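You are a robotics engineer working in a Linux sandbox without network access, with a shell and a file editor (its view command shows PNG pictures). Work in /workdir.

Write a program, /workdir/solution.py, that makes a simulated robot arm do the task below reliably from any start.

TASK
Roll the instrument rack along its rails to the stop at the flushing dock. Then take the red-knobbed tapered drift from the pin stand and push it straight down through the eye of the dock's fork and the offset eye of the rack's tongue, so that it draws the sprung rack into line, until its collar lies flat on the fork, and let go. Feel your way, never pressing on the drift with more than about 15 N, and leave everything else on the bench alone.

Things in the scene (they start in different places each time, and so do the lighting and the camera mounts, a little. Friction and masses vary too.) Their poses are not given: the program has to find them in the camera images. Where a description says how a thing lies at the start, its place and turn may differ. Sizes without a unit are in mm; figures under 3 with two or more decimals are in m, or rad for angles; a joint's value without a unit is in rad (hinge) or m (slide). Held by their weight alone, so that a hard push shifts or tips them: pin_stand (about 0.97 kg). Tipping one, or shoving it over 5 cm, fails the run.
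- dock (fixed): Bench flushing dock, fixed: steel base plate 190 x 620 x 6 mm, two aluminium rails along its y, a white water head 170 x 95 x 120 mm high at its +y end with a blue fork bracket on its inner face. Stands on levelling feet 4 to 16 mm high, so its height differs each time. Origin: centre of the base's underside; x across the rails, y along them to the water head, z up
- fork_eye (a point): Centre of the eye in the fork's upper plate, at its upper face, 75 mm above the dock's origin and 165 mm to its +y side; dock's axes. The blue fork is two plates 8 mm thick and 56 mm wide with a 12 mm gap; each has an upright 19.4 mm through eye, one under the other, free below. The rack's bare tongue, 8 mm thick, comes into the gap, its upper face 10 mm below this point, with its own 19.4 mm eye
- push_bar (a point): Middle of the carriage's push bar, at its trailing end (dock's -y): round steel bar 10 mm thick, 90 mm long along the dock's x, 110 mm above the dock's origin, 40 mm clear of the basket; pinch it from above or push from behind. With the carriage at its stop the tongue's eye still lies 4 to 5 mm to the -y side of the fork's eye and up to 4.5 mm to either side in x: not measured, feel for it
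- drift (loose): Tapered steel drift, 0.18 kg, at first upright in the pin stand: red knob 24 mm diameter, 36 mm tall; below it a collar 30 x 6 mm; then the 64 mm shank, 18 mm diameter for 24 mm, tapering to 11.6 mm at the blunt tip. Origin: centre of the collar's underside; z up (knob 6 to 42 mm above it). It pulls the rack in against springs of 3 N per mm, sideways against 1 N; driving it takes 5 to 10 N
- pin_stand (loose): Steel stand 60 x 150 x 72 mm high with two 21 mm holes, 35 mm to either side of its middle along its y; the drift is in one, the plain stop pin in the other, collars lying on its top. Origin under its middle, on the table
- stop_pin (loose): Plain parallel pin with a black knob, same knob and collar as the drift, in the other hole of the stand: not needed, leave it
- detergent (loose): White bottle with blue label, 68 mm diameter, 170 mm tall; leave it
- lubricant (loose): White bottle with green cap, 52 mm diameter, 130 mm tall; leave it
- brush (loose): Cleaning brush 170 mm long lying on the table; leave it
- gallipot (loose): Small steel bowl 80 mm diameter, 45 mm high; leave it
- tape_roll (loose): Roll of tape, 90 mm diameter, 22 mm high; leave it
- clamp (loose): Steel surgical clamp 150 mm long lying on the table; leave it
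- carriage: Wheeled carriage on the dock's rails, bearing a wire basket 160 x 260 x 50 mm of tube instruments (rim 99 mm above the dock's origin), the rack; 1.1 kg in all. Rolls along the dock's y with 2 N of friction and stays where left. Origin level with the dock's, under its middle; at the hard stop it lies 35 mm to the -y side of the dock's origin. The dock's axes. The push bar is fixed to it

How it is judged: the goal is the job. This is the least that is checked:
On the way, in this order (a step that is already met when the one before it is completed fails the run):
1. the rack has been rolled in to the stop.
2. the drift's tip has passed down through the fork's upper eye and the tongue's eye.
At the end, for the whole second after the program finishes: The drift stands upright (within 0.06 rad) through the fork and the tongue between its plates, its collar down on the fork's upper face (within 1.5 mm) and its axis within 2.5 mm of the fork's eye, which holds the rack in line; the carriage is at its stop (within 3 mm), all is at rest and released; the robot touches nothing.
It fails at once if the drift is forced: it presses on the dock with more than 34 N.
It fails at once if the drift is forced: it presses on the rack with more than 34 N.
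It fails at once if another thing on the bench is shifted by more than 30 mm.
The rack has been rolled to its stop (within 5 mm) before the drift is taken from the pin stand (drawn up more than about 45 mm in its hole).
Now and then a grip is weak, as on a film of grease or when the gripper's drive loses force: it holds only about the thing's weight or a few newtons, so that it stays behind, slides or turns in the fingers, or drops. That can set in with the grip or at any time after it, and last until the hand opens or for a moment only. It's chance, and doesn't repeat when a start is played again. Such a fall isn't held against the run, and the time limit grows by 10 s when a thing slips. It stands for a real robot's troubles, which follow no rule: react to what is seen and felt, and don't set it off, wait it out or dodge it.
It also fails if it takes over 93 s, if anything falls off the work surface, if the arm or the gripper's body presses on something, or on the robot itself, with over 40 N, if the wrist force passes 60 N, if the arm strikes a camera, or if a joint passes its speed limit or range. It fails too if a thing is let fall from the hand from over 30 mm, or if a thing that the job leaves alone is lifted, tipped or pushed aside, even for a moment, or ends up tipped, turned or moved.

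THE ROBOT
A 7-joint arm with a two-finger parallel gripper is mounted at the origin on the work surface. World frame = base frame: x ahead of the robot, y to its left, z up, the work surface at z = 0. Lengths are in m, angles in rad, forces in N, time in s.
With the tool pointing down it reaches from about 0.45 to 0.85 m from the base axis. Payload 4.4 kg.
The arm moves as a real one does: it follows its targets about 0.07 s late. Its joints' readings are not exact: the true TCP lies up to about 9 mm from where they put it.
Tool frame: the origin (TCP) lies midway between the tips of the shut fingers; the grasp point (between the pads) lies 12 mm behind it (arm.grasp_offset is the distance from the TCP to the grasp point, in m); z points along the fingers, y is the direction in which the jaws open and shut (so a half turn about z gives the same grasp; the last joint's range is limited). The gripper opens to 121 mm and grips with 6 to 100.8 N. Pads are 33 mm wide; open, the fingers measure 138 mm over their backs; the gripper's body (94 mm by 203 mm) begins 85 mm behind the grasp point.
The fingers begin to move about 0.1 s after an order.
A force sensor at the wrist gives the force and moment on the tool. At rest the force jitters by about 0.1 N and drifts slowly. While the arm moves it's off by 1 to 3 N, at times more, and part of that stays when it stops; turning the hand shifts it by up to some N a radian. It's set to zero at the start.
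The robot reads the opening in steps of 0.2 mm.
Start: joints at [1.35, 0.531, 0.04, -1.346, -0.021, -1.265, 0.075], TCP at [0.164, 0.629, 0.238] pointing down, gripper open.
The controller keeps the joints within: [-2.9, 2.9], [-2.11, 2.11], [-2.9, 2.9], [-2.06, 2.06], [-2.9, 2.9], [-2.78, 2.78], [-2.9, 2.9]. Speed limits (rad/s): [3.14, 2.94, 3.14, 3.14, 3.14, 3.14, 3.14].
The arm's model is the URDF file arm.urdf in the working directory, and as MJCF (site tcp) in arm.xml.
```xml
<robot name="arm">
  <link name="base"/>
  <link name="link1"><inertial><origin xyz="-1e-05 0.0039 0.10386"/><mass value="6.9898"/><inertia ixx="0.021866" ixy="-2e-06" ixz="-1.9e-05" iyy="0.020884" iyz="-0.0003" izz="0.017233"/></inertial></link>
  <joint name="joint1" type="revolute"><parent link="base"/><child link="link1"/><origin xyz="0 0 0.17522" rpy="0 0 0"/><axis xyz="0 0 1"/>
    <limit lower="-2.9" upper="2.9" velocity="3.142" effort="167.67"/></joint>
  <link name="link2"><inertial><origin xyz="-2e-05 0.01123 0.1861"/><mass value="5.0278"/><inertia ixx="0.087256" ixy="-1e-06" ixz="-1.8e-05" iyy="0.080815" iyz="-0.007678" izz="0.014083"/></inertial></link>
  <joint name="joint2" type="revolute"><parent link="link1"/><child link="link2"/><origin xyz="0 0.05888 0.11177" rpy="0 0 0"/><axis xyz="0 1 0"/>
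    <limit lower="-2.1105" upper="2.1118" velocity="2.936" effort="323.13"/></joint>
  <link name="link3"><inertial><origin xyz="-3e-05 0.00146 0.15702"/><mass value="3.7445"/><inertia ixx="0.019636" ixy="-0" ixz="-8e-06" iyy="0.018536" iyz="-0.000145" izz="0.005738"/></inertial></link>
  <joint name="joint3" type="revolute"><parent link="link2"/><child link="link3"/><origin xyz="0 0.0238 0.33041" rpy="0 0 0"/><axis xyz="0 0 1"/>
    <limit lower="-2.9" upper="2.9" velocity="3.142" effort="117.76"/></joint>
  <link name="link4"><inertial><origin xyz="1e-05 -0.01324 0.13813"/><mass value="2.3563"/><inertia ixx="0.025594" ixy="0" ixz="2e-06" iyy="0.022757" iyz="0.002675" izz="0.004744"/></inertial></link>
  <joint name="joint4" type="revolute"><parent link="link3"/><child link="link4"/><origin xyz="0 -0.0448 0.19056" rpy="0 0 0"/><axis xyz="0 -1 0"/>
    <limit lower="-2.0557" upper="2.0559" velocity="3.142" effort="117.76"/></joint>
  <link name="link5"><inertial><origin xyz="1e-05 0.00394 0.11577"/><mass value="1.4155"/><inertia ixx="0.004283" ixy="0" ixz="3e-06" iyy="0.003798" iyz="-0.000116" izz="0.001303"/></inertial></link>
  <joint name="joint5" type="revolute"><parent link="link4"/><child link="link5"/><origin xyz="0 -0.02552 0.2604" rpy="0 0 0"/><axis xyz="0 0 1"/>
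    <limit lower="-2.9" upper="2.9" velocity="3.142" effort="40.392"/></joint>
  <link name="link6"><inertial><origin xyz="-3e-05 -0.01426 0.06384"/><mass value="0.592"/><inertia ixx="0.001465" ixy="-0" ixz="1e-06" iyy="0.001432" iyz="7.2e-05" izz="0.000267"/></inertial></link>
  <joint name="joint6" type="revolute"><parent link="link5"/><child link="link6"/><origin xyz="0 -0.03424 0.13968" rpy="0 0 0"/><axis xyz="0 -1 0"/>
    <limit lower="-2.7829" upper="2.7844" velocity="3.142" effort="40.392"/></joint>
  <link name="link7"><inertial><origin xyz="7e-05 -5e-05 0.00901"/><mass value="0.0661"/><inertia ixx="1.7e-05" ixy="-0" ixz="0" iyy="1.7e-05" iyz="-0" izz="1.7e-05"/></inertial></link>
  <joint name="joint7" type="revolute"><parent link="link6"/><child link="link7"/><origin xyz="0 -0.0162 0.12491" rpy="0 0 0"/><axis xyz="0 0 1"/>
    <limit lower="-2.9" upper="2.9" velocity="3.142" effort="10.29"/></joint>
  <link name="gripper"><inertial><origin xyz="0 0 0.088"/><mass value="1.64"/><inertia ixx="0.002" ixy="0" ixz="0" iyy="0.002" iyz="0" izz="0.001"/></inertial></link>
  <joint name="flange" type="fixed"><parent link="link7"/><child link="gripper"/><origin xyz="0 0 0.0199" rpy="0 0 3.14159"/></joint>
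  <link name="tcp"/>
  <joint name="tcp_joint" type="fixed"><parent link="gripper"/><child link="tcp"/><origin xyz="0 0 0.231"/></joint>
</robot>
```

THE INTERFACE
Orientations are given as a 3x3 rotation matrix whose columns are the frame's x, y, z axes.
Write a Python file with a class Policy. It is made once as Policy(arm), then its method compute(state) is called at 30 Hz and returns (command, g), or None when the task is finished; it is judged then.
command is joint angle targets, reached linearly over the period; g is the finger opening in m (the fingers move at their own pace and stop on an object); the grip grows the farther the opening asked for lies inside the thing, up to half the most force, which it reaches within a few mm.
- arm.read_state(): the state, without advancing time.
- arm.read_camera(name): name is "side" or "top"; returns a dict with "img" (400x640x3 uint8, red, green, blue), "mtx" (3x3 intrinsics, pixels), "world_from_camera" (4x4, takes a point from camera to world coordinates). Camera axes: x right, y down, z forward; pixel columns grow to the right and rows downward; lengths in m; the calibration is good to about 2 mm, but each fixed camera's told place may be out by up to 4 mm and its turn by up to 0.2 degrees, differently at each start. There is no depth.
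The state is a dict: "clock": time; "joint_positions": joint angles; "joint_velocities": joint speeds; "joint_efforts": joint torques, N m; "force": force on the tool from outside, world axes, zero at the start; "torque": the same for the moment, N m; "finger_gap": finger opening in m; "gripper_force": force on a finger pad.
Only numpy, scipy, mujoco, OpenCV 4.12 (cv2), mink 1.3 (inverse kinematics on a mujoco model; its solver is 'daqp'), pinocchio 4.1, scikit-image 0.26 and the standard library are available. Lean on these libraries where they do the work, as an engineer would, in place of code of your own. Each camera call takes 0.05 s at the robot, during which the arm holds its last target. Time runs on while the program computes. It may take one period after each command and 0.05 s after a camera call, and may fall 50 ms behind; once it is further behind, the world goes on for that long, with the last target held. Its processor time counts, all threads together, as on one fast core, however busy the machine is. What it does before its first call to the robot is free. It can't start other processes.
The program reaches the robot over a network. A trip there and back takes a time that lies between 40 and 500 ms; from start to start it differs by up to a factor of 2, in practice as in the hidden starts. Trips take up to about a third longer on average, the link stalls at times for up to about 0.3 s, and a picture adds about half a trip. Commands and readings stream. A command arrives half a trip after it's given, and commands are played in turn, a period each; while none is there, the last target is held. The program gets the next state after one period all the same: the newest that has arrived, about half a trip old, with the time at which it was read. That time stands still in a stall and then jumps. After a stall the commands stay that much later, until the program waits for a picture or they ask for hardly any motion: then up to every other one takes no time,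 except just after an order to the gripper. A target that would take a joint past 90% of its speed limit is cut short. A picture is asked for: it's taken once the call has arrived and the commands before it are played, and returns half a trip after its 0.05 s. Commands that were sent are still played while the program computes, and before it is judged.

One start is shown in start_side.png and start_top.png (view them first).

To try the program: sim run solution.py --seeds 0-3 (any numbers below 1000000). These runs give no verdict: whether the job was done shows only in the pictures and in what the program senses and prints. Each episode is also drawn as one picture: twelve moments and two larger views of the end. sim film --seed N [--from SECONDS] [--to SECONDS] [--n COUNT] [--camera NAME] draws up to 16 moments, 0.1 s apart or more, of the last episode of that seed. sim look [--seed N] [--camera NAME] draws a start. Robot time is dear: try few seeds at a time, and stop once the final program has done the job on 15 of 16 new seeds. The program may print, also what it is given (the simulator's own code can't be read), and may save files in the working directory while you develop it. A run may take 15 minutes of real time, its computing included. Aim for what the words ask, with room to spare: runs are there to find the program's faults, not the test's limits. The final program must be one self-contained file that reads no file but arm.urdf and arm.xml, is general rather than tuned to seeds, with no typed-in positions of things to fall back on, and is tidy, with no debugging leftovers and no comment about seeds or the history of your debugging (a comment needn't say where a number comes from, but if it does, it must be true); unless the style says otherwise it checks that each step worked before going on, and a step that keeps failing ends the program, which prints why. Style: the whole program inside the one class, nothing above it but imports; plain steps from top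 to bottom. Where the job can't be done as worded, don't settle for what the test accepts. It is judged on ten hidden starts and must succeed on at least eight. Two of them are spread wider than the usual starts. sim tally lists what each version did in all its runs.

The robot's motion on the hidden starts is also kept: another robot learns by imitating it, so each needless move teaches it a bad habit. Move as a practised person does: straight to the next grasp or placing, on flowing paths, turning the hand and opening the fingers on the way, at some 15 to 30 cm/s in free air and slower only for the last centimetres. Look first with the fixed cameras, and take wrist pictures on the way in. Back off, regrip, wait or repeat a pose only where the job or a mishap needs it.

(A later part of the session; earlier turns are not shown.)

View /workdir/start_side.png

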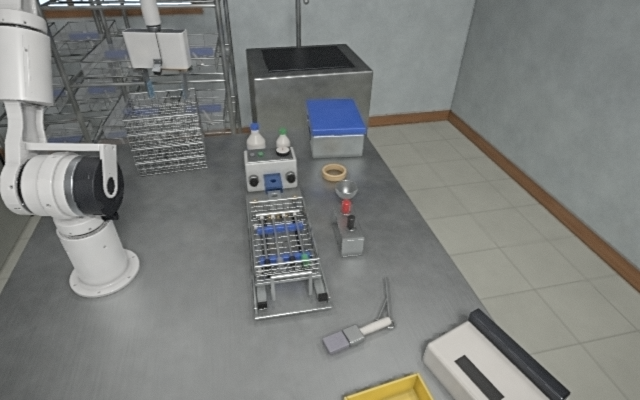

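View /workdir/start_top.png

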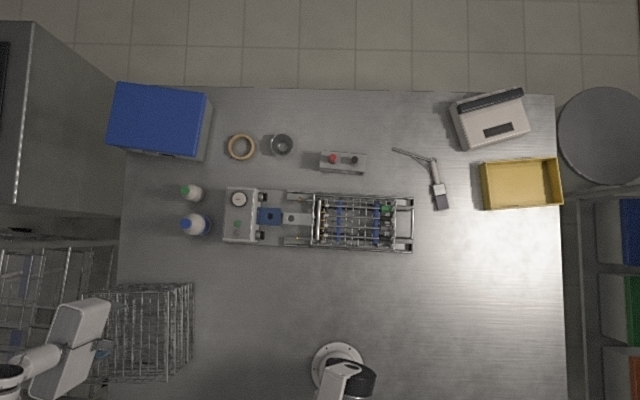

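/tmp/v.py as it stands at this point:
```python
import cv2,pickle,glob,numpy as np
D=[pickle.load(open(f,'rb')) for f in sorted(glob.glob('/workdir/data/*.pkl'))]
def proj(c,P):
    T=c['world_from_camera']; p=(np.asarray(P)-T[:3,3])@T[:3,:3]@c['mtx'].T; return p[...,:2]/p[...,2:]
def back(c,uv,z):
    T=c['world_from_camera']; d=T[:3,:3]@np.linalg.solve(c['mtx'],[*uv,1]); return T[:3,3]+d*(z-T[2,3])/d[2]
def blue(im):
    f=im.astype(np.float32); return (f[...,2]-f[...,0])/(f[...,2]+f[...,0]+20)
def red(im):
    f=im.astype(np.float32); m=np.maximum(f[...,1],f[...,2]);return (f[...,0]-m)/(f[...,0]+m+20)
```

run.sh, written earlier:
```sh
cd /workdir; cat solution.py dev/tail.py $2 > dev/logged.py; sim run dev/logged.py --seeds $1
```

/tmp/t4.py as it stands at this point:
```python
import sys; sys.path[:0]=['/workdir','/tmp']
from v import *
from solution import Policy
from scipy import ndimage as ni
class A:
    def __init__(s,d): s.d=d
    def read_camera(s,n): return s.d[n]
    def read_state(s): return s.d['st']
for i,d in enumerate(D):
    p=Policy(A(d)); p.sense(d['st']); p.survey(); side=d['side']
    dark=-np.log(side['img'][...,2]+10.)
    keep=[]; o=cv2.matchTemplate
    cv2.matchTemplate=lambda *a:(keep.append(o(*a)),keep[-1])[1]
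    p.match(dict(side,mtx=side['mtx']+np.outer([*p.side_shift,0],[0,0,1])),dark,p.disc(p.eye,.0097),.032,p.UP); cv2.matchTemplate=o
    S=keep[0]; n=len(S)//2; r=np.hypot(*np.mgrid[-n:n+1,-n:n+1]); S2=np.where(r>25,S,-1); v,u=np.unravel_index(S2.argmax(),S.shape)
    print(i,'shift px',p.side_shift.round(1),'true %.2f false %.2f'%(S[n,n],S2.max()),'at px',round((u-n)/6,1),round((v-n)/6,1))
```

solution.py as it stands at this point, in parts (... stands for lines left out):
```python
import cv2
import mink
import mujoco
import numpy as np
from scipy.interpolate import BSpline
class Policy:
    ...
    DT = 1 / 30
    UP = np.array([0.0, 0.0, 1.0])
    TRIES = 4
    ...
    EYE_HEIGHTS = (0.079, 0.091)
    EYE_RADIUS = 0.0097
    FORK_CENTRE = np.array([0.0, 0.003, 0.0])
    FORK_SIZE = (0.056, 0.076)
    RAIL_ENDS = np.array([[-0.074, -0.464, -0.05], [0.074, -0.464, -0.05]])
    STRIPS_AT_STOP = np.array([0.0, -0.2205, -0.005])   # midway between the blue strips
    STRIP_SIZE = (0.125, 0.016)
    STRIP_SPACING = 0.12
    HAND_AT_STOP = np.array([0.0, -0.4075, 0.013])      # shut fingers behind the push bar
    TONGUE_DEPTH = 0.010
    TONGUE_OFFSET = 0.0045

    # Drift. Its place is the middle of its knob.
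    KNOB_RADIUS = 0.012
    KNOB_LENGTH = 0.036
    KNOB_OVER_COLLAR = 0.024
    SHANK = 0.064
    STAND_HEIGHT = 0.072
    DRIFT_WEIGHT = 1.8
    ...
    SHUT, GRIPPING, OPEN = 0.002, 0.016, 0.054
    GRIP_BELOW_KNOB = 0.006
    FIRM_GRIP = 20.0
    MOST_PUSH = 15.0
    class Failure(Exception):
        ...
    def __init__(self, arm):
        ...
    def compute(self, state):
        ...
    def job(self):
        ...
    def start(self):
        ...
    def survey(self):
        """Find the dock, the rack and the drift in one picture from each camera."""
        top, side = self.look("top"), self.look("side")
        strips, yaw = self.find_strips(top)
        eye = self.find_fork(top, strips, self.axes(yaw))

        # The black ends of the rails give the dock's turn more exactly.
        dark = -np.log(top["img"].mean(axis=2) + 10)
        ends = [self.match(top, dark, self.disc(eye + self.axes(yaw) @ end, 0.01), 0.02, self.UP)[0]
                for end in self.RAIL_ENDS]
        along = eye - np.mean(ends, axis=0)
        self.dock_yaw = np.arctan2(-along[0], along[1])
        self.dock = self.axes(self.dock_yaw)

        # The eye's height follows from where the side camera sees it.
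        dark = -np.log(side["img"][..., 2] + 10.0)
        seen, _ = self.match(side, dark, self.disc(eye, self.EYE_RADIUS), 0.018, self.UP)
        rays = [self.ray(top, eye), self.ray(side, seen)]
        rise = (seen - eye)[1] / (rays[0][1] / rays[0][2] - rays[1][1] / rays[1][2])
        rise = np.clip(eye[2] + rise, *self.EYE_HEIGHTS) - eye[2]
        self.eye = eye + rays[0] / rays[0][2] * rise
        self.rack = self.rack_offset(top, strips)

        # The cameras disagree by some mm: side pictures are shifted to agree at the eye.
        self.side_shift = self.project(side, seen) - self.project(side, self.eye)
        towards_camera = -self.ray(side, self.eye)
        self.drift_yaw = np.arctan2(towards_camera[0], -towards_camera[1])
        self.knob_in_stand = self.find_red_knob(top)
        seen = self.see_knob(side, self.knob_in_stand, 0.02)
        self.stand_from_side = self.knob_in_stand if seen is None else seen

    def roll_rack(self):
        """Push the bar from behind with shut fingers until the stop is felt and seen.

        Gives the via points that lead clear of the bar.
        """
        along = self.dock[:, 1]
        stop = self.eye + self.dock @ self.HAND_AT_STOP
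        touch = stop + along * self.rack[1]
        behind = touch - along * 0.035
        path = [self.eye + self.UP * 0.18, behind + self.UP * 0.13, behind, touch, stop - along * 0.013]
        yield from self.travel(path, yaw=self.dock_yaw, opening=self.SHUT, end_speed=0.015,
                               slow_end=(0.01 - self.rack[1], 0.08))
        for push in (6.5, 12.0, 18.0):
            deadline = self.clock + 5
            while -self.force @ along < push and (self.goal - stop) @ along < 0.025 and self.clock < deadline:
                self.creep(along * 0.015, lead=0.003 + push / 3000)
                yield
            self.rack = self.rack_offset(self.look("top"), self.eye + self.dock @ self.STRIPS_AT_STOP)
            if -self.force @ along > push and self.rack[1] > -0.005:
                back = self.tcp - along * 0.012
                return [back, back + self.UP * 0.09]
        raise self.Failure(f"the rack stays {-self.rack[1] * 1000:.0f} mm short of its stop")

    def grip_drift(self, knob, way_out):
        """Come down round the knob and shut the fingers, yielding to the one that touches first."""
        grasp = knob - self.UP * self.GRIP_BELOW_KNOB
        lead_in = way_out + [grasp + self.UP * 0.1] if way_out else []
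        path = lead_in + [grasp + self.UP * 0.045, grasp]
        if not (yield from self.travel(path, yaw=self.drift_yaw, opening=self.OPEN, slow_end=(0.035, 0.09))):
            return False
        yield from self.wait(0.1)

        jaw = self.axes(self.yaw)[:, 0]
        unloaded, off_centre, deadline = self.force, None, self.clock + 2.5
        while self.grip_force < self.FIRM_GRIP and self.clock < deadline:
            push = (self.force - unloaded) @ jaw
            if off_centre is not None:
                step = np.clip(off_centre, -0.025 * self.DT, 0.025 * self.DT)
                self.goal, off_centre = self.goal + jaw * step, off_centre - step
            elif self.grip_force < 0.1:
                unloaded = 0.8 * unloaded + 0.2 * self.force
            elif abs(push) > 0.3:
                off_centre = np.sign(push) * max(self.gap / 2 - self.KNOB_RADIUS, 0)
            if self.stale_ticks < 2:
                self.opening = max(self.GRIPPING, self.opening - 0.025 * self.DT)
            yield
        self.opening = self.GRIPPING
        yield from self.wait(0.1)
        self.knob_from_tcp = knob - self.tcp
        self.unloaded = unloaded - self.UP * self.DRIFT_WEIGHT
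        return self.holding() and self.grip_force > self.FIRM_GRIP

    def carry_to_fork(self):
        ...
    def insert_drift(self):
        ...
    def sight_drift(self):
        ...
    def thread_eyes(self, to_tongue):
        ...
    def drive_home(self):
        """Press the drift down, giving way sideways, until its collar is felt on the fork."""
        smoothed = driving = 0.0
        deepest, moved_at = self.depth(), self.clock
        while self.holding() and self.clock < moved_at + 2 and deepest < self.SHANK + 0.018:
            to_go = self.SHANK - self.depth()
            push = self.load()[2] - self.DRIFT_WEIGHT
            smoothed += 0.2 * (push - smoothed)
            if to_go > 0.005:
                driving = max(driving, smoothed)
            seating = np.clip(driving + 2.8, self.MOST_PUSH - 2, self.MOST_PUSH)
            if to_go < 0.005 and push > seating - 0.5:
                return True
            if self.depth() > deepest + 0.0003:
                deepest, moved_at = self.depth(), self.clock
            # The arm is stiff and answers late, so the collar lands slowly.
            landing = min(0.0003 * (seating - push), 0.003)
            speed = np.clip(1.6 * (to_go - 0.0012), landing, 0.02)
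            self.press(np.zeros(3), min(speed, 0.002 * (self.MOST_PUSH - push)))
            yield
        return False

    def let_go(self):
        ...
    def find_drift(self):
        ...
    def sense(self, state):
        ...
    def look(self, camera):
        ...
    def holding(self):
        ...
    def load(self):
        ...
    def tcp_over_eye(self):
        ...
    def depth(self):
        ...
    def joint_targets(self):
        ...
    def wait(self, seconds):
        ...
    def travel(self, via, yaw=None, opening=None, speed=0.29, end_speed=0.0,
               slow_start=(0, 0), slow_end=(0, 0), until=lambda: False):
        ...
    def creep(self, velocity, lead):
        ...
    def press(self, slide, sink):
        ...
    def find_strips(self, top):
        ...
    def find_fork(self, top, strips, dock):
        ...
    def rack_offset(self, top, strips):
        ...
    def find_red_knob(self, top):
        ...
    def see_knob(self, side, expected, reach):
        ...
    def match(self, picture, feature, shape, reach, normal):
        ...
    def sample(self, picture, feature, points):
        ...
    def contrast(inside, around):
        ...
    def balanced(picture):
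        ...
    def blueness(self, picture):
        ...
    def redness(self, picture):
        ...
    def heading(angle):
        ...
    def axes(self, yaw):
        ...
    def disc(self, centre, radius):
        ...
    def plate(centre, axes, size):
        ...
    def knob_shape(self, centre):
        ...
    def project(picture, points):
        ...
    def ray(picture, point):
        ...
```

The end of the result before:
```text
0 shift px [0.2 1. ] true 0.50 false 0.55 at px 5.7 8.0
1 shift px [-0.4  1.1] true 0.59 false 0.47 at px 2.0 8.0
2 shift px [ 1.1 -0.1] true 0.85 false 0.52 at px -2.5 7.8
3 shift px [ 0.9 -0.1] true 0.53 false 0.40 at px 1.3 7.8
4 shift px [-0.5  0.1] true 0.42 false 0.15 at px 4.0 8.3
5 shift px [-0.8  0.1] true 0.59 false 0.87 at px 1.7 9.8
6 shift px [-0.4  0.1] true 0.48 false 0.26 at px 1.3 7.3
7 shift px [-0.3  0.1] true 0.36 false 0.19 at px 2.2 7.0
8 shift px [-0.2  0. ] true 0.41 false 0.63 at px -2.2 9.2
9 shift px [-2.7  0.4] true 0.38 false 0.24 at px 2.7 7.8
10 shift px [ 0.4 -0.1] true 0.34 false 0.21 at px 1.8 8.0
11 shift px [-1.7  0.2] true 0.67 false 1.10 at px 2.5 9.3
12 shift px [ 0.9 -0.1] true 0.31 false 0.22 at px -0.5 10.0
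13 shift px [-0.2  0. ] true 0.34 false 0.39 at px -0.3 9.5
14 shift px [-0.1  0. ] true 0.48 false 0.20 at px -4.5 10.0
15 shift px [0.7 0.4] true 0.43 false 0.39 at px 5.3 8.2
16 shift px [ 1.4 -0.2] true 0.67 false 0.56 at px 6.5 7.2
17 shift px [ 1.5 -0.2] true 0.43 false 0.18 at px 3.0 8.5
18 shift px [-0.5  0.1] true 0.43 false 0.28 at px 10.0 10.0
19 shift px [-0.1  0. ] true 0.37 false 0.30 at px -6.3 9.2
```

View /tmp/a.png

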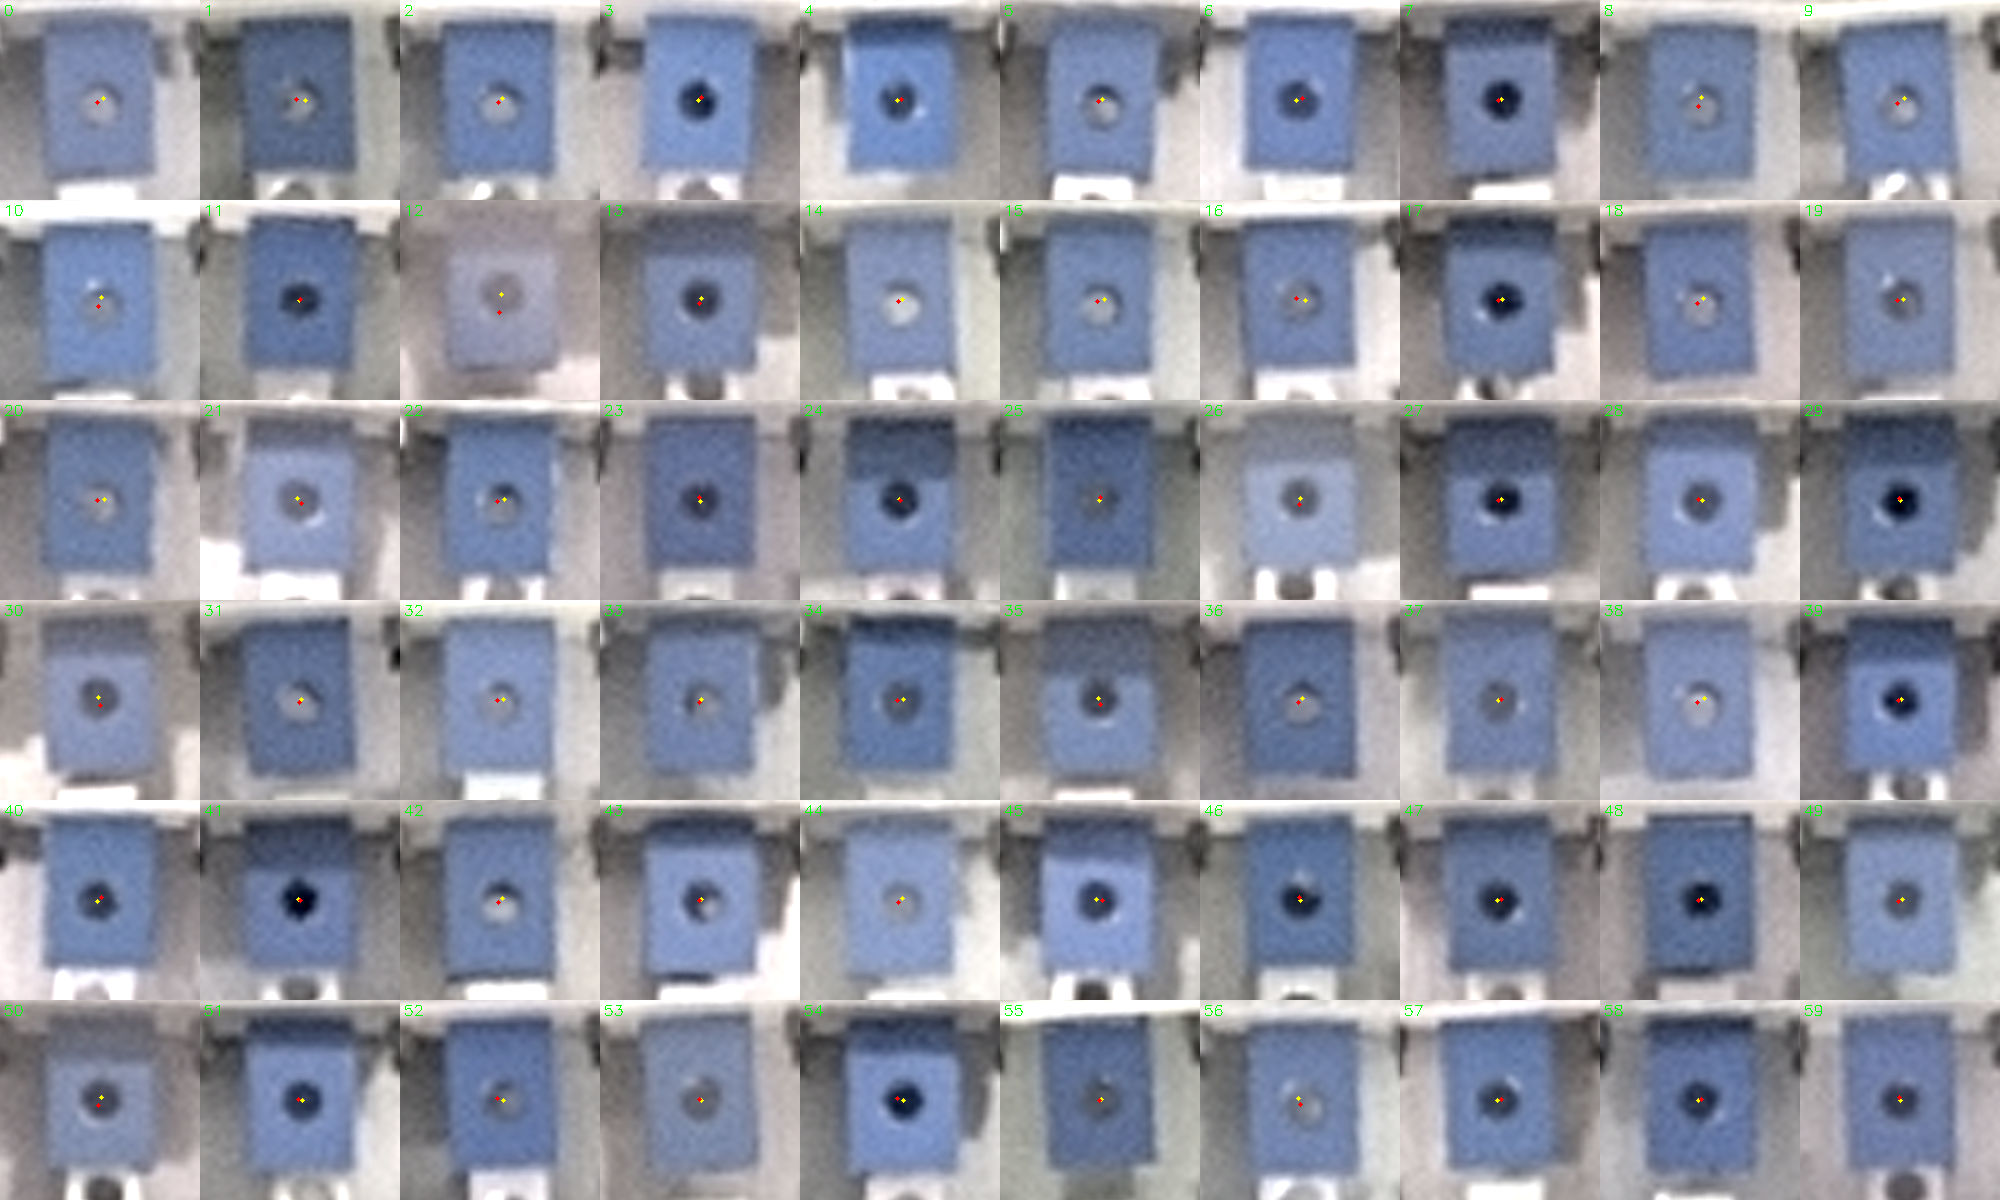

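```bash
cd /workdir; python - <<'E'
s=open('solution.py').read()
a='''        # The eye's height follows from where the side camera sees it.
        dark = -np.log(side["img"][..., 2] + 10.0)
'''
assert a in s
s=s.replace(a,'''        # The eye's height follows from where the side camera sees it: a dark spot, narrower
        # than the dark front of the fork.
        dark = cv2.morphologyEx(-np.log(side["img"][..., 2] + 10.0), cv2.MORPH_TOPHAT, np.ones((1, 13)))
''')
s=s.replace("self.EYE_RADIUS), 0.018, self.UP)","self.EYE_RADIUS), 0.016, self.UP)")
open('solution.py','w').write(s)
E
sed -i "s|dark=-np.log(side\['img'\]\[...,2\]+10.)|dark=cv2.morphologyEx(-np.log(side['img'][...,2]+10.),cv2.MORPH_TOPHAT,np.ones((1,13)))|" /tmp/t4.py; python /tmp/t4.py; bash dev/run.sh 100-107 | grep -v -e drawn -e printed -e let_go
```

```text
0 shift px [0.2 1. ] true 0.50 false 0.30 at px 6.8 7.7
1 shift px [-0.4  1.1] true 0.59 false 0.21 at px 0.7 9.0
2 shift px [ 1.1 -0.1] true 0.91 false 0.28 at px 9.2 10.2
3 shift px [ 0.7 -0.1] true 0.57 false 0.14 at px -7.0 9.8
4 shift px [-0.5  0.1] true 0.42 false 0.08 at px -10.0 10.0
5 shift px [-0.8  0.1] true 0.64 false 0.41 at px 1.7 9.8
6 shift px [-0.6  0.1] true 0.48 false 0.13 at px 1.0 7.7
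7 shift px [-0.3  0. ] true 0.34 false 0.13 at px 4.0 -7.3
8 shift px [-0.2  0. ] true 0.40 false 0.40 at px -4.8 9.8
9 shift px [-2.9  0.4] true 0.45 false 0.10 at px -8.8 5.3
10 shift px [ 0.4 -0.1] true 0.35 false 0.08 at px 3.7 -7.5
11 shift px [-1.8  0.3] true 0.70 false 0.37 at px 5.8 8.3
12 shift px [ 0.9 -0.1] true 0.30 false 0.07 at px -0.7 10.0
13 shift px [-0.2  0. ] true 0.33 false 0.16 at px 0.0 9.2
14 shift px [-0.1  0. ] true 0.48 false 0.11 at px -10.0 -1.7
15 shift px [0.7 0.4] true 0.43 false 0.28 at px 6.0 8.0
16 shift px [ 1.4 -0.2] true 0.68 false 0.26 at px -3.7 10.2
17 shift px [ 1.5 -0.2] true 0.42 false 0.11 at px -6.7 10.0
18 shift px [-0.7  0.1] true 0.42 false 0.26 at px -5.0 9.0
19 shift px [-0.1  0. ] true 0.37 false 0.09 at px -6.8 9.8
seed 100: ran (27.14 s, 0.12 s of it while the program computed)
  peaks (forces smoothed over 0.04 s; joint_speed as a share of its limit): {'wrist_N': 14.44, 'joint_speed': 0.21}
    Done: the drift is seated in the fork.
    log 1799220956.07
    7.4 roll_rack  (7.1s) Fxy 5.9 Fz -1.1..2.1 rack [3.1 1.5] stop 9.6
    12.0 grip_drift True (4.6s) Fxy 13.8 Fz -2.8..1.9 held [-2.8  0.2  5.4] grip 50
    14.4 carry_to_fork True (2.4s) Fxy 2.0 Fz -3.7..-0.3
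    14.6 see carry_to_fork [ 2.  -0.3  1. ]
    17.5 thread_eyes True (2.4s) Fxy 2.6 Fz -2.6..0.5 err [  2.5  -3.6 -14.2] mingrip 50
    24.5 drive_home True (7.0s) Fxy 2.5 Fz -0.8..13.3 err [  0.5  -0.8 -64. ] mingrip 50
seed 101: ran (25.38 s, 0.12 s of it while the program computed)
  peaks (forces smoothed over 0.04 s; joint_speed as a share of its limit): {'wrist_N': 14.66, 'joint_speed': 0.32}
    Done: the drift is seated in the fork.
    log 1799220946.64
    7.6 roll_rack  (7.4s) Fxy 5.9 Fz -2.3..1.8 rack [-2.8  1.9] stop 3.7
    12.1 grip_drift True (4.4s) Fxy 13.7 Fz -6.8..1.7 held [-0.7 -0.   5.8] grip 50
    14.6 carry_to_fork True (2.5s) Fxy 2.3 Fz -3.3..-0.6
    15.0 see carry_to_fork [-0.1  0.  -0.6]
    17.8 thread_eyes True (2.4s) Fxy 4.1 Fz -2.8..1.0 err [ -1.8  -2.4 -14.2] mingrip 50
    22.7 drive_home True (4.9s) Fxy 2.7 Fz -0.5..12.5 err [  0.7   1.  -63.9] mingrip 50
seed 102: ran (25.03 s, 0.08 s of it while the program computed)
  peaks (forces smoothed over 0.04 s; joint_speed as a share of its limit): {'wrist_N': 14.82, 'joint_speed': 0.27}
    Done: the drift is seated in the fork.
    log 1799220944.06
    7.2 roll_rack  (6.9s) Fxy 5.0 Fz -2.5..2.5 rack [8.4 0.3] stop 0.5
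    12.6 grip_drift True (5.4s) Fxy 13.7 Fz -5.3..1.4 held [2.6 0.2 5.4] grip 50
    15.0 carry_to_fork True (2.3s) Fxy 2.9 Fz -3.1..-0.1
    15.4 see carry_to_fork [ 0.1 -0.  -5.8]
    18.2 thread_eyes True (2.5s) Fxy 4.1 Fz -2.5..1.5 err [  2.4  -2.5 -14.1] mingrip 50
    22.4 drive_home True (4.2s) Fxy 2.9 Fz -1.3..12.4 err [ -0.   -0.1 -62.9] mingrip 50
seed 103: ran (26.21 s, 0.1 s of it while the program computed)
  peaks (forces smoothed over 0.04 s; joint_speed as a share of its limit): {'wrist_N': 14.09, 'joint_speed': 0.26}
    Done: the drift is seated in the fork.
    log 1799220946.91
    7.0 roll_rack  (6.8s) Fxy 4.6 Fz -1.9..2.0 rack [1.  1.7] stop -1.3
    11.9 grip_drift True (4.9s) Fxy 12.7 Fz -6.5..1.6 held [-1.  -0.1  5.5] grip 50
    14.3 carry_to_fork True (2.4s) Fxy 2.0 Fz -3.2..0.2
    14.6 see carry_to_fork [ 0.9 -0.1  5.6]
    17.6 thread_eyes True (2.4s) Fxy 3.0 Fz -2.4..0.4 err [  0.8  -3.8 -14.2] mingrip 50
    23.5 drive_home True (5.9s) Fxy 2.9 Fz -1.0..12.6 err [  0.1   0.3 -65.6] mingrip 50
seed 104: ran (26.5 s, 0.07 s of it while the program computed)
  peaks (forces smoothed over 0.04 s; joint_speed as a share of its limit): {'wrist_N': 12.34, 'joint_speed': 0.25}
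    Done: the drift is seated in the fork.
    log 1799221021.87
    6.9 roll_rack  (6.7s) Fxy 6.0 Fz -1.8..1.9 rack [-1.   2.4] stop 2.3
    11.1 grip_drift True (4.2s) Fxy 11.4 Fz -4.4..1.9 held [-7.   0.7  6.2] grip 50
    13.8 carry_to_fork True (2.7s) Fxy 2.4 Fz -3.0..1.5
    14.0 see carry_to_fork [ 2.2 -0.2  2.6]
    16.9 thread_eyes True (2.5s) Fxy 4.6 Fz -2.4..1.8 err [  0.1  -1.6 -14.3] mingrip 50
    23.8 drive_home True (6.9s) Fxy 3.5 Fz -1.3..12.3 err [  1.5   2.8 -64.7] mingrip 50
seed 105: ran (25.03 s, 0.08 s of it while the program computed)
  peaks (forces smoothed over 0.04 s; joint_speed as a share of its limit): {'wrist_N': 13.57, 'joint_speed': 0.22}
    Done: the drift is seated in the fork.
    log 1799221021.05
    6.6 roll_rack  (6.4s) Fxy 6.4 Fz -2.4..1.8 rack [3.1 0. ] stop -4.2
    11.0 grip_drift True (4.4s) Fxy 11.7 Fz -3.9..1.7 held [-0.   0.1  6. ] grip 50
    13.6 carry_to_fork True (2.6s) Fxy 1.8 Fz -3.3..0.3
    14.1 see carry_to_fork [ 1.5 -0.2  0.4]
    16.9 thread_eyes True (2.4s) Fxy 2.3 Fz -2.5..0.4 err [  2.2  -4.1 -14. ] mingrip 50
    22.2 drive_home True (5.3s) Fxy 2.9 Fz -0.7..12.6 err [ -0.7  -2.6 -63.4] mingrip 50
seed 106: ran (23.88 s, 0.1 s of it while the program computed)
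  peaks (forces smoothed over 0.04 s; joint_speed as a share of its limit): {'wrist_N': 18.45, 'joint_speed': 0.25}
    Done: the drift is seated in the fork.
    log 1799221019.50
    7.2 roll_rack  (7.0s) Fxy 6.1 Fz -1.6..1.6 rack [-0.4  0.9] stop 5.7
    11.2 grip_drift True (4.0s) Fxy 17.8 Fz -6.8..11.1 held [-4.2  0.5  5.3] grip 50
    14.0 carry_to_fork True (2.7s) Fxy 2.9 Fz -3.8..7.5
    14.2 see carry_to_fork [ 3.6 -0.2  1.9]
    17.1 thread_eyes True (2.4s) Fxy 2.9 Fz -2.7..-0.0 err [ -0.2  -4.  -14.3] mingrip 50
    21.2 drive_home True (4.1s) Fxy 2.8 Fz -1.2..12.3 err [  0.   -0.6 -63.9] mingrip 13
seed 107: ran (29.35 s, 0.09 s of it while the program computed)
  peaks (forces smoothed over 0.04 s; joint_speed as a share of its limit): {'wrist_N': 16.15, 'joint_speed': 0.25}
    Done: the drift is seated in the fork.
    log 1799221043.04
    7.8 roll_rack  (7.5s) Fxy 6.3 Fz -1.4..2.1 rack [-1.5  1. ] stop 8.1
    12.1 grip_drift True (4.2s) Fxy 15.0 Fz -6.9..11.1 held [-3.3  0.5  4.8] grip 50
    15.0 carry_to_fork True (2.9s) Fxy 4.6 Fz -3.1..9.0
    15.2 see carry_to_fork [ 3.3 -0.2 -1.9]
    18.1 thread_eyes True (2.4s) Fxy 3.0 Fz -2.5..0.5 err [ -1.2  -4.  -14. ] mingrip 50
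    26.6 drive_home True (8.6s) Fxy 3.0 Fz -0.3..12.7 err [ -0.3   0.3 -66.1] mingrip 50
8 run
```

```bash
cd /tmp; python l.py 1019.50 17 21.8 5; cat > r.py <<'E'
from v import *
ims=[]
for f in sorted(glob.glob('/workdir/logs/*.pkl'))[-8:]:
    log,pics,info=pickle.load(open(f,'rb'))
    for p in [p for p in pics if p[1]=='top'][:2 if '944.06' in f else 1]:
        im=rect(p[2],p[2]['img'],info['eye']-[0,0,.05],info['dock_yaw'],np.arange(-.11,.11,.001),np.arange(.1,-.54,-.001))
        for x in (-74,74): cv2.circle(im,(110+x,564),10,(255,255,0))
        cv2.putText(im,f[-10:-4],(3,15),0,.5,(0,255,0)); ims.append(im)
cv2.imwrite('b.png',np.hstack(ims)[...,::-1])
E
python r.py; python p.py 8
```

View /tmp/b.png

View /tmp/a.png

```text
thread 17.07 [ 427.6  200.1  146.0] [-0.3  0.6 -1.2] [-0.1  2.5 -0.1] 16.0 23.0 50.3 d 13.7
drive_ 17.24 [ 427.5  200.5  144.6] [-0.3  0.9 -2.8] [-0.1  2.2 -0.1] 16.0 23.0 50.3 d 15.1
drive_ 17.41 [ 427.3  201.1  141.4] [ 0.0  0.7 -2.9] [ 0.1  1.5 -0.9] 16.0 23.0 50.3 d 18.3
drive_ 17.57 [ 427.2  201.7  138.0] [ 0.1  0.4 -2.8] [ 0.2  1.1 -1.2] 16.0 23.0 50.3 d 21.8
drive_ 17.73 [ 427.2  202.0  135.0] [ 0.2  0.3 -3.2] [ 0.4  1.0 -1.0] 16.0 23.0 50.3 d 24.7
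drive_ 17.91 [ 427.3  202.3  132.7] [ 0.1  0.3 -4.1] [-0.4  0.8  0.4] 16.0 23.0 50.3 d 27.1
drive_ 18.07 [ 427.4  202.6  129.7] [-0.1  0.2 -4.5] [-0.4  1.1  1.9] 16.0 23.0 50.3 d 30.1
drive_ 18.25 [ 427.5  202.9  126.1] [-0.3  0.1 -4.3] [-0.3  1.0  3.7] 16.0 23.0 50.3 d 33.6
drive_ 18.41 [ 427.6  203.2  123.0] [-0.4  0.1 -4.5] [-0.2  1.3  5.2] 16.0 23.0 50.3 d 36.7
drive_ 18.57 [ 427.6  203.5  119.8] [-0.4  0.0 -4.3] [-0.2  0.8  6.0] 16.0 23.0 50.3 d 40.0
drive_ 18.73 [ 427.7  203.7  116.8] [-0.5 -0.0 -4.1] [-0.2  0.6  7.1] 16.0 23.0 50.3 d 42.9
drive_ 18.91 [ 427.7  203.7  113.8] [-0.5 -0.0 -3.6] [-0.2  0.2  7.5] 16.0 23.0 50.3 d 45.9
drive_ 19.07 [ 427.7  203.8  111.3] [-0.5 -0.1 -3.4] [-0.2  0.1  7.1] 16.0 23.0 50.4 d 48.4
drive_ 19.10 [ 427.7  203.8  110.9] [-0.5 -0.1 -4.0] [ 0.2  0.1  7.1] 16.0 23.0 50.3 d 48.8
drive_ 19.41 [ 427.8  203.8  107.8] [-0.6 -0.1 -2.8] [-0.1  0.3  8.1] 16.0 23.0 50.3 d 51.9
drive_ 19.57 [ 427.8  203.8  106.5] [-0.6 -0.1 -3.8] [-0.4  0.3  8.1] 16.0 23.0 50.3 d 53.2
drive_ 19.74 [ 427.8  203.8  104.0] [-0.6 -0.0 -3.5] [-0.2 -0.1  7.9] 16.0 23.0 50.3 d 55.7
drive_ 19.91 [ 427.8  203.7  101.8] [-0.6  0.0 -2.7] [-0.0 -0.3  8.2] 16.0 23.0 50.3 d 58.0
drive_ 20.08 [ 427.8  203.7   99.9] [-0.6  0.0 -1.8] [ 0.2 -0.3  8.0] 16.0 23.0 50.3 d 59.9
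drive_ 20.24 [ 427.8  203.6   98.6] [-0.5  0.1 -1.1] [ 1.4 -0.3  1.4] 16.0 23.5 14.4 d 61.2
drive_ 20.41 [ 427.7  203.6   97.6] [-0.0  0.1 -0.7] [ 2.1 -0.2  1.4] 16.0 23.7 12.5 d 62.1
drive_ 20.57 [ 427.7  203.6   97.2] [ 0.4  0.2 -0.7] [ 2.1 -0.2  1.3] 16.0 23.7 12.5 d 62.6
drive_ 20.74 [ 427.8  203.6   96.8] [ 0.7  0.2 -0.6] [ 1.6 -0.1  7.3] 16.0 23.0 50.4 d 63.0
drive_ 20.91 [ 427.8  203.6   96.3] [ 1.0  0.1 -0.4] [ 0.9 -0.6  7.2] 16.0 23.0 50.4 d 63.4
drive_ 21.07 [ 427.9  203.6   95.9] [ 1.0  0.1 -0.2] [-0.3 -0.7 10.9] 16.0 23.0 50.4 d 63.9
let_go 21.24 [ 427.9  203.6   95.9] [-0.0 -0.0 -0.0] [-0.9 -0.6 12.4] 54.0 23.0 50.4 d 63.9
let_go 21.41 [ 427.7  203.6   95.8] [ 0.2  0.0  0.1] [-0.1  0.5  0.3] 54.0 24.2 0.0 d 63.9
let_go 21.57 [ 427.0  203.3   95.4] [ 0.9  0.3  1.6] [-0.1  0.1  0.2] 54.0 47.7 0.0 d 64.3
let_go 21.74 [ 426.8  203.3   95.9] [  1.0   0.3  13.5] [ 0.2  0.2 -1.0] 54.0 53.7 0.0 d 63.8
```

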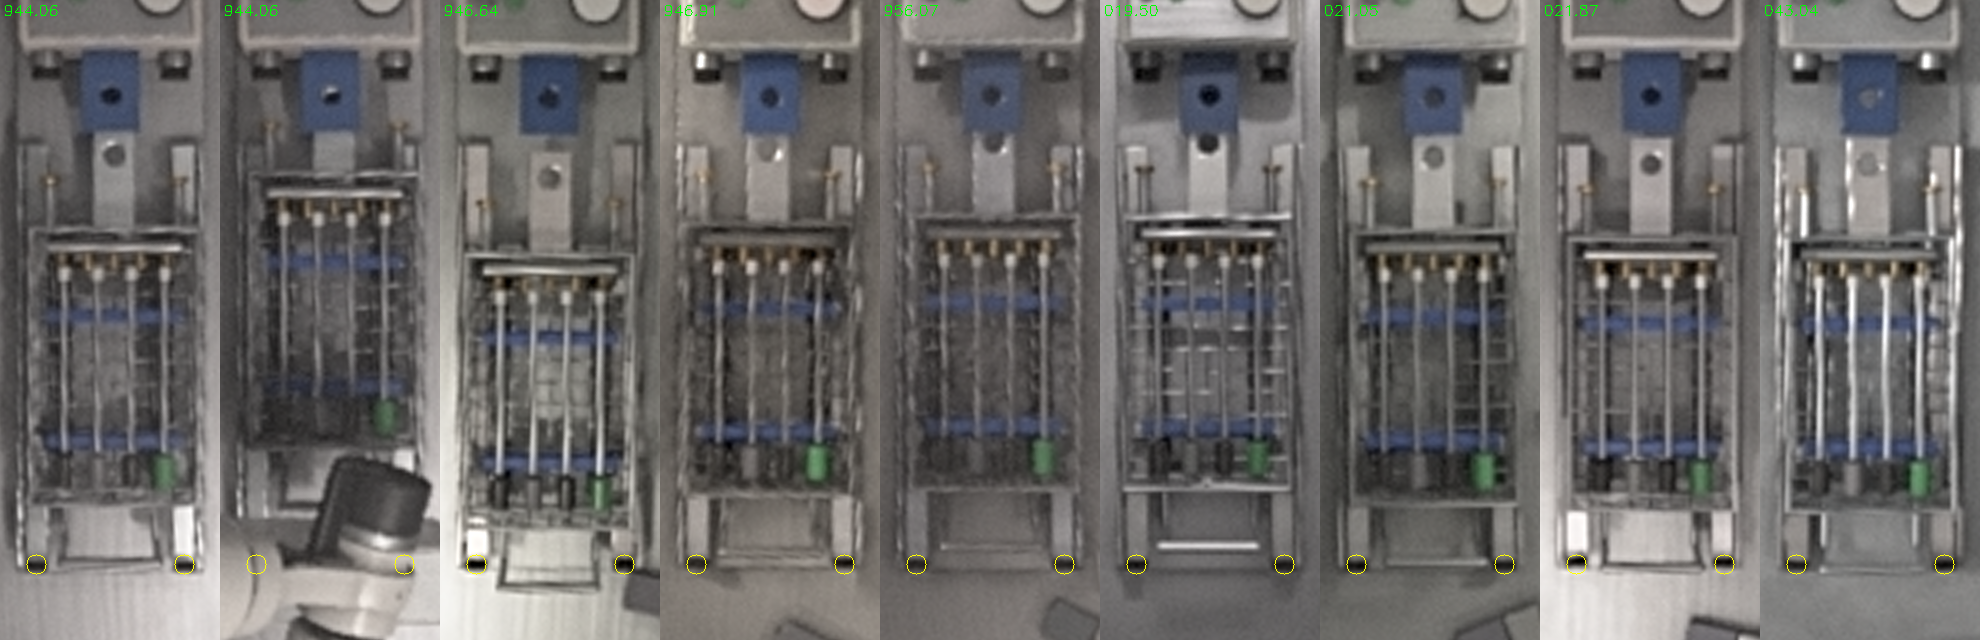

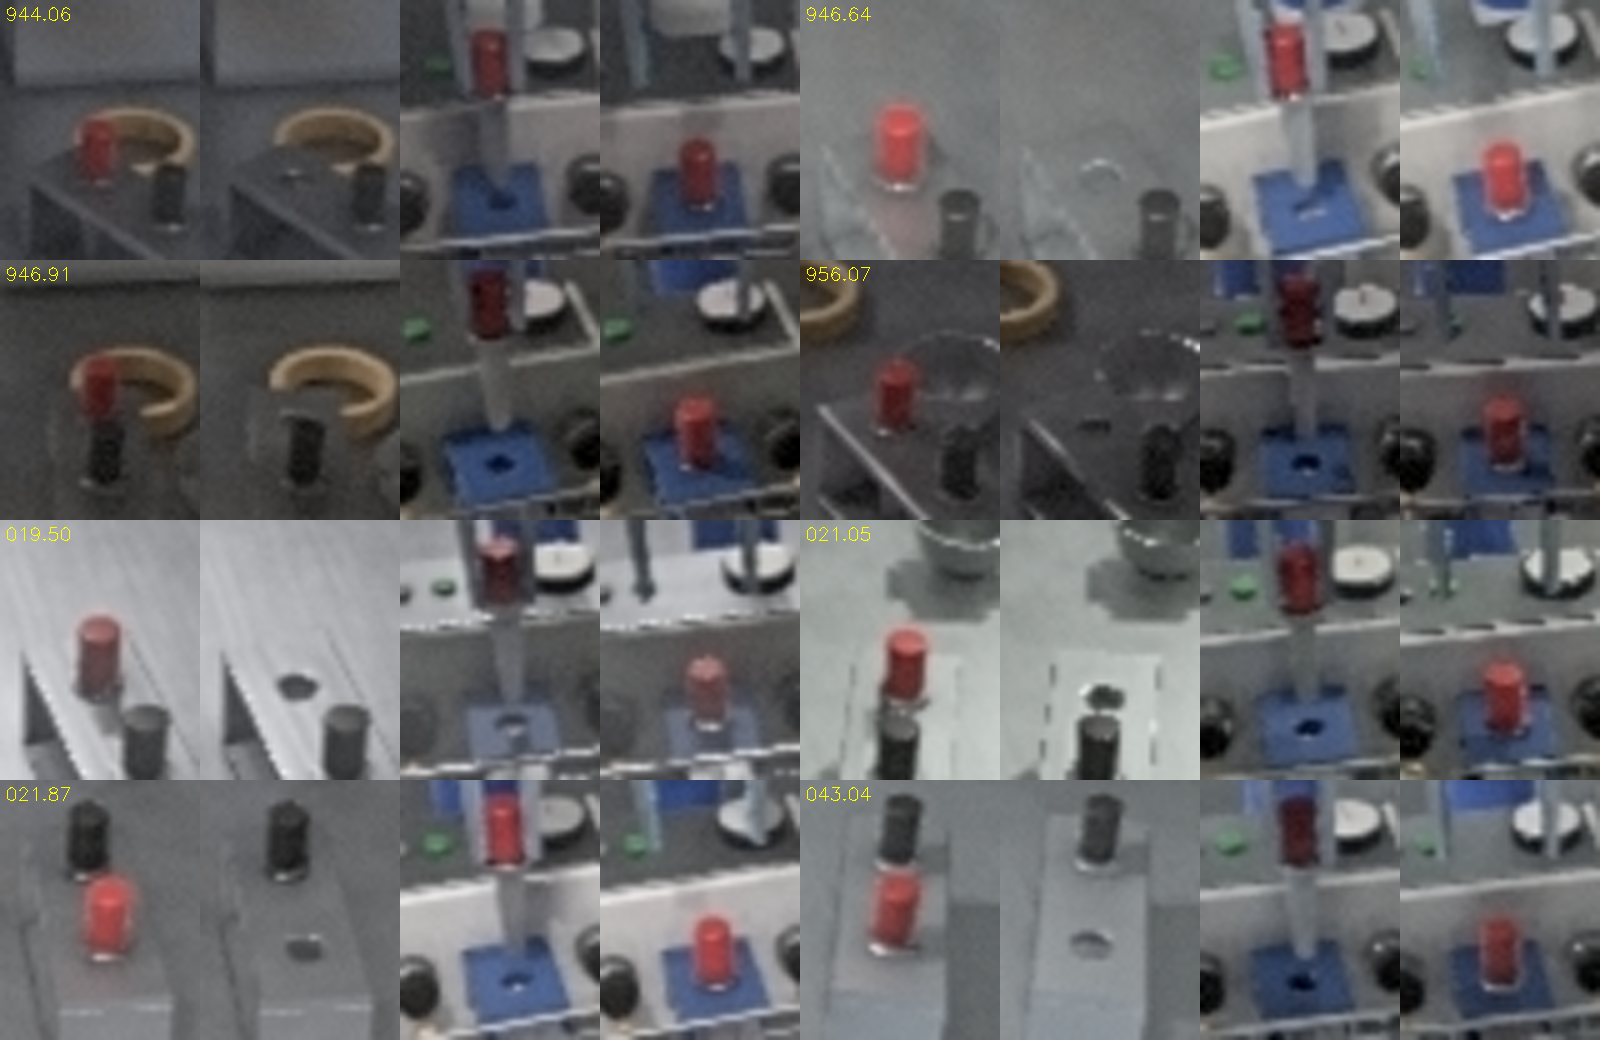

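```bash
cd /workdir; python - <<'E'
s=open('solution.py').read()
def rep(a,b):
    global s
    assert s.count(a)==1,a
    s=s.replace(a,b)
rep('''            self.rack = self.rack_offset(self.look("top"), self.eye + self.dock @ self.STRIPS_AT_STOP)
            if -self.force @ along > push and self.rack[1] > -0.005:''','''            short = -self.rack_offset(self.look("top"), self.eye + self.dock @ self.STRIPS_AT_STOP)[1]
            if -self.force @ along > push and short < 0.006:''')
rep("{-self.rack[1] * 1000:.0f}","{short * 1000:.0f}")
rep("-0.4075, 0.013])      #","-0.405, 0.013])       #")
rep("self.clock + 2.5","self.clock + 3")
rep("self.opening - 0.025 * self.DT)","self.opening - pace * self.DT)")
rep("            if self.stale_ticks < 2:\n                self.opening","            pace = 0.016 if 0.022 < self.opening < 0.04 else 0.04\n            if self.stale_ticks < 2:\n                self.opening")
rep("deepest < self.SHANK + 0.018","deepest < self.SHANK + 0.006")
rep('''until its collar is felt on the fork."""''','''until its collar is felt on the fork.

        False if it sticks, or if the hand sinks too far because the knob slides in the fingers.
        """''')
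open('solution.py','w').write(s)
E
cat > dev/inject.py <<'E'

_B2=Policy
class Policy(_B2):
    def compute(s,st):
        if s.tag=='drive_home' and not hasattr(s,'inj') and s.depth()>(.03 if int(s.eye[0]*1e5)%2 else .059):
            s.inj=1; s.opening=.0245; s.ev.append(f'INJECT loose at {s.depth():.3f}')
        return super().compute(st)
E
cat > /tmp/ik.py <<'E'
import sys; sys.path[:0]=['/workdir','/tmp']
from v import *
from solution import Policy
for tgt in ([.40,-.15,.1],[.38,-.15,.1],[.41,.16,.097],[.80,-.25,.09]):
    p=Policy(None); p.sense(D[0]['st']); p.start(); qs=[]
    for _ in p.travel([np.array([.45,.2,.26]),np.array(tgt)+[0,0,.13],np.array(tgt)],yaw=.3): qs.append(p.joint_targets()[:])
    p.sense(dict(D[0]['st'],joint_positions=qs[-1]))
    print(tgt,'err mm',((p.tcp-tgt)*1e3).round(1),'tilt',np.arccos(-p.data.site_xmat[0][8]).round(3),'vmax',(abs(np.diff(qs,axis=0)).max()*30).round(2),qs[-1].round(2))
E
python /tmp/ik.py; bash dev/run.sh 105-107 dev/inject.py | grep -v -e drawn -e printed
```

```text
[0.4, -0.15, 0.1] err mm [ 0.1 -0.   0. ] tilt 0.005 vmax 1.23 [-0.04  0.4  -0.3  -2.04  0.17 -0.73 -2.31]
[0.38, -0.15, 0.1] err mm [ 0.1 -0.1  0.1] tilt 0.009 vmax 1.36 [ 0.09  0.44 -0.49 -2.04  0.3  -0.74 -2.46]
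[0.41, 0.16, 0.097] err mm [0.1 0.  0. ] tilt 0.003 vmax 1.06 [ 0.6   0.39 -0.18 -2.04  0.1  -0.72 -1.52]
[0.8, -0.25, 0.09] err mm [ 0. -0.  0.] tilt 0.0 vmax 0.85 [-0.27  1.02  0.04 -0.77 -0.04 -1.34 -2.11]
seed 105: ran (32.96 s, 0.07 s of it while the program computed)
  peaks (forces smoothed over 0.04 s; joint_speed as a share of its limit): {'wrist_N': 13.65, 'joint_speed': 0.22}
    The drift is in the fork but not seated; taking it again.
    Done: the drift is seated in the fork.
    log 1799221214.83
    6.4 roll_rack  (6.2s) Fxy 5.6 Fz -3.8..1.7 rack [  1.5 -52. ] stop -6.7
    11.0 grip_drift True (4.6s) Fxy 10.2 Fz -3.1..1.6 held [-0.1  0.1  5.7] grip 50
    13.6 carry_to_fork True (2.6s) Fxy 2.1 Fz -3.3..-0.2
    14.0 see carry_to_fork [ 1.5 -0.2  0.4]
    16.8 thread_eyes True (2.4s) Fxy 1.4 Fz -2.4..-0.4 err [  1.4  -4.7 -14. ] mingrip 50
    INJECT loose at 0.059
    25.0 drive_home False (8.2s) Fxy 3.9 Fz -0.6..10.7 err [ -0.6  -2.8 -70.1] mingrip 0
    25.3 see drive_home [-0.6  0.1  6.4]
    26.4 let_go None (1.2s) Fxy 1.9 Fz -1.4..12.0
    26.6 see let_go [ -1.9   0.2 -27.8]
    29.4 grip_drift True (2.8s) Fxy 1.7 Fz -1.5..1.4 held [-0.2  0.   6. ] grip 50
    29.6 see grip_drift [ 0.9 -0.1 -2.6]
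    29.6 thread_eyes True (0.0s) Fxy 1.1 Fz -0.5..-0.5 err [ -1.3   0.1 -66.4] mingrip 0
    30.4 drive_home True (0.7s) Fxy 2.9 Fz -0.5..11.6 err [ -1.2   0.1 -66.6] mingrip 50
    31.5 let_go None (1.2s) Fxy 2.2 Fz -1.9..13.9
    31.6 see let_go [ -1.9   0.2 -27.8]
seed 106: ran (28.26 s, 0.07 s of it while the program computed)
  peaks (forces smoothed over 0.04 s; joint_speed as a share of its limit): {'wrist_N': 18.35, 'joint_speed': 0.25}
    Done: the drift is seated in the fork.
    log 1799221198.57
    7.0 roll_rack  (6.8s) Fxy 6.4 Fz -1.7..1.9 rack [  0.5 -40.4] stop 3.2
    11.2 grip_drift True (4.1s) Fxy 17.8 Fz -6.9..2.2 held [-4.2  0.4  5.8] grip 50
    13.9 carry_to_fork True (2.7s) Fxy 2.1 Fz -3.8..2.1
    14.2 see carry_to_fork [ 3.6 -0.2  1.9]
    17.0 thread_eyes True (2.4s) Fxy 2.8 Fz -2.7..0.1 err [  0.7  -4.  -14.3] mingrip 50
    INJECT loose at 0.030
    25.6 drive_home True (8.6s) Fxy 3.0 Fz -1.3..12.1 err [  0.2  -4.2 -69.4] mingrip 0
    26.8 let_go None (1.2s) Fxy 1.9 Fz -1.4..12.5
    26.9 see let_go [ -0.4   0.  -22.7]
seed 107: ran (36.58 s, 0.06 s of it while the program computed)
  peaks (forces smoothed over 0.04 s; joint_speed as a share of its limit): {'wrist_N': 15.99, 'joint_speed': 0.25}
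    The drift is in the fork but not seated; taking it again.
    Done: the drift is seated in the fork.
    log 1799221227.82
    7.6 roll_rack  (7.3s) Fxy 6.2 Fz -1.4..2.2 rack [ -1.8 -58.5] stop 5.6
    12.0 grip_drift True (4.4s) Fxy 15.1 Fz -6.3..1.7 held [-4.2  0.5  5.8] grip 50
    14.9 carry_to_fork True (2.9s) Fxy 2.0 Fz -3.4..1.7
    15.2 see carry_to_fork [ 3.8 -0.3 -1.3]
    18.0 thread_eyes True (2.5s) Fxy 2.9 Fz -2.7..0.3 err [ -1.7  -3.8 -14. ] mingrip 50
    INJECT loose at 0.059
    26.3 drive_home False (8.2s) Fxy 3.1 Fz -0.7..10.8 err [ -0.8   0.6 -70.2] mingrip 0
    26.5 see drive_home [ 1.4 -0.1  9.2]
    27.8 let_go None (1.2s) Fxy 1.2 Fz -1.1..10.4
    27.9 see let_go [  0.8  -0.1 -25.5]
    30.8 grip_drift True (2.8s) Fxy 0.9 Fz -1.4..1.1 held [-0.1  0.   6. ] grip 50
    31.0 see grip_drift [-0.  0. -0.]
    31.0 thread_eyes True (0.0s) Fxy 0.7 Fz -0.6..-0.6 err [  0.8  -0.1 -61.5] mingrip 0
    33.9 drive_home True (2.8s) Fxy 3.1 Fz -0.6..12.2 err [  0.7  -0.  -63.5] mingrip 50
    35.1 let_go None (1.2s) Fxy 1.8 Fz -3.1..14.0
    35.2 see let_go [  0.3  -0.  -26.7]
3 run
```

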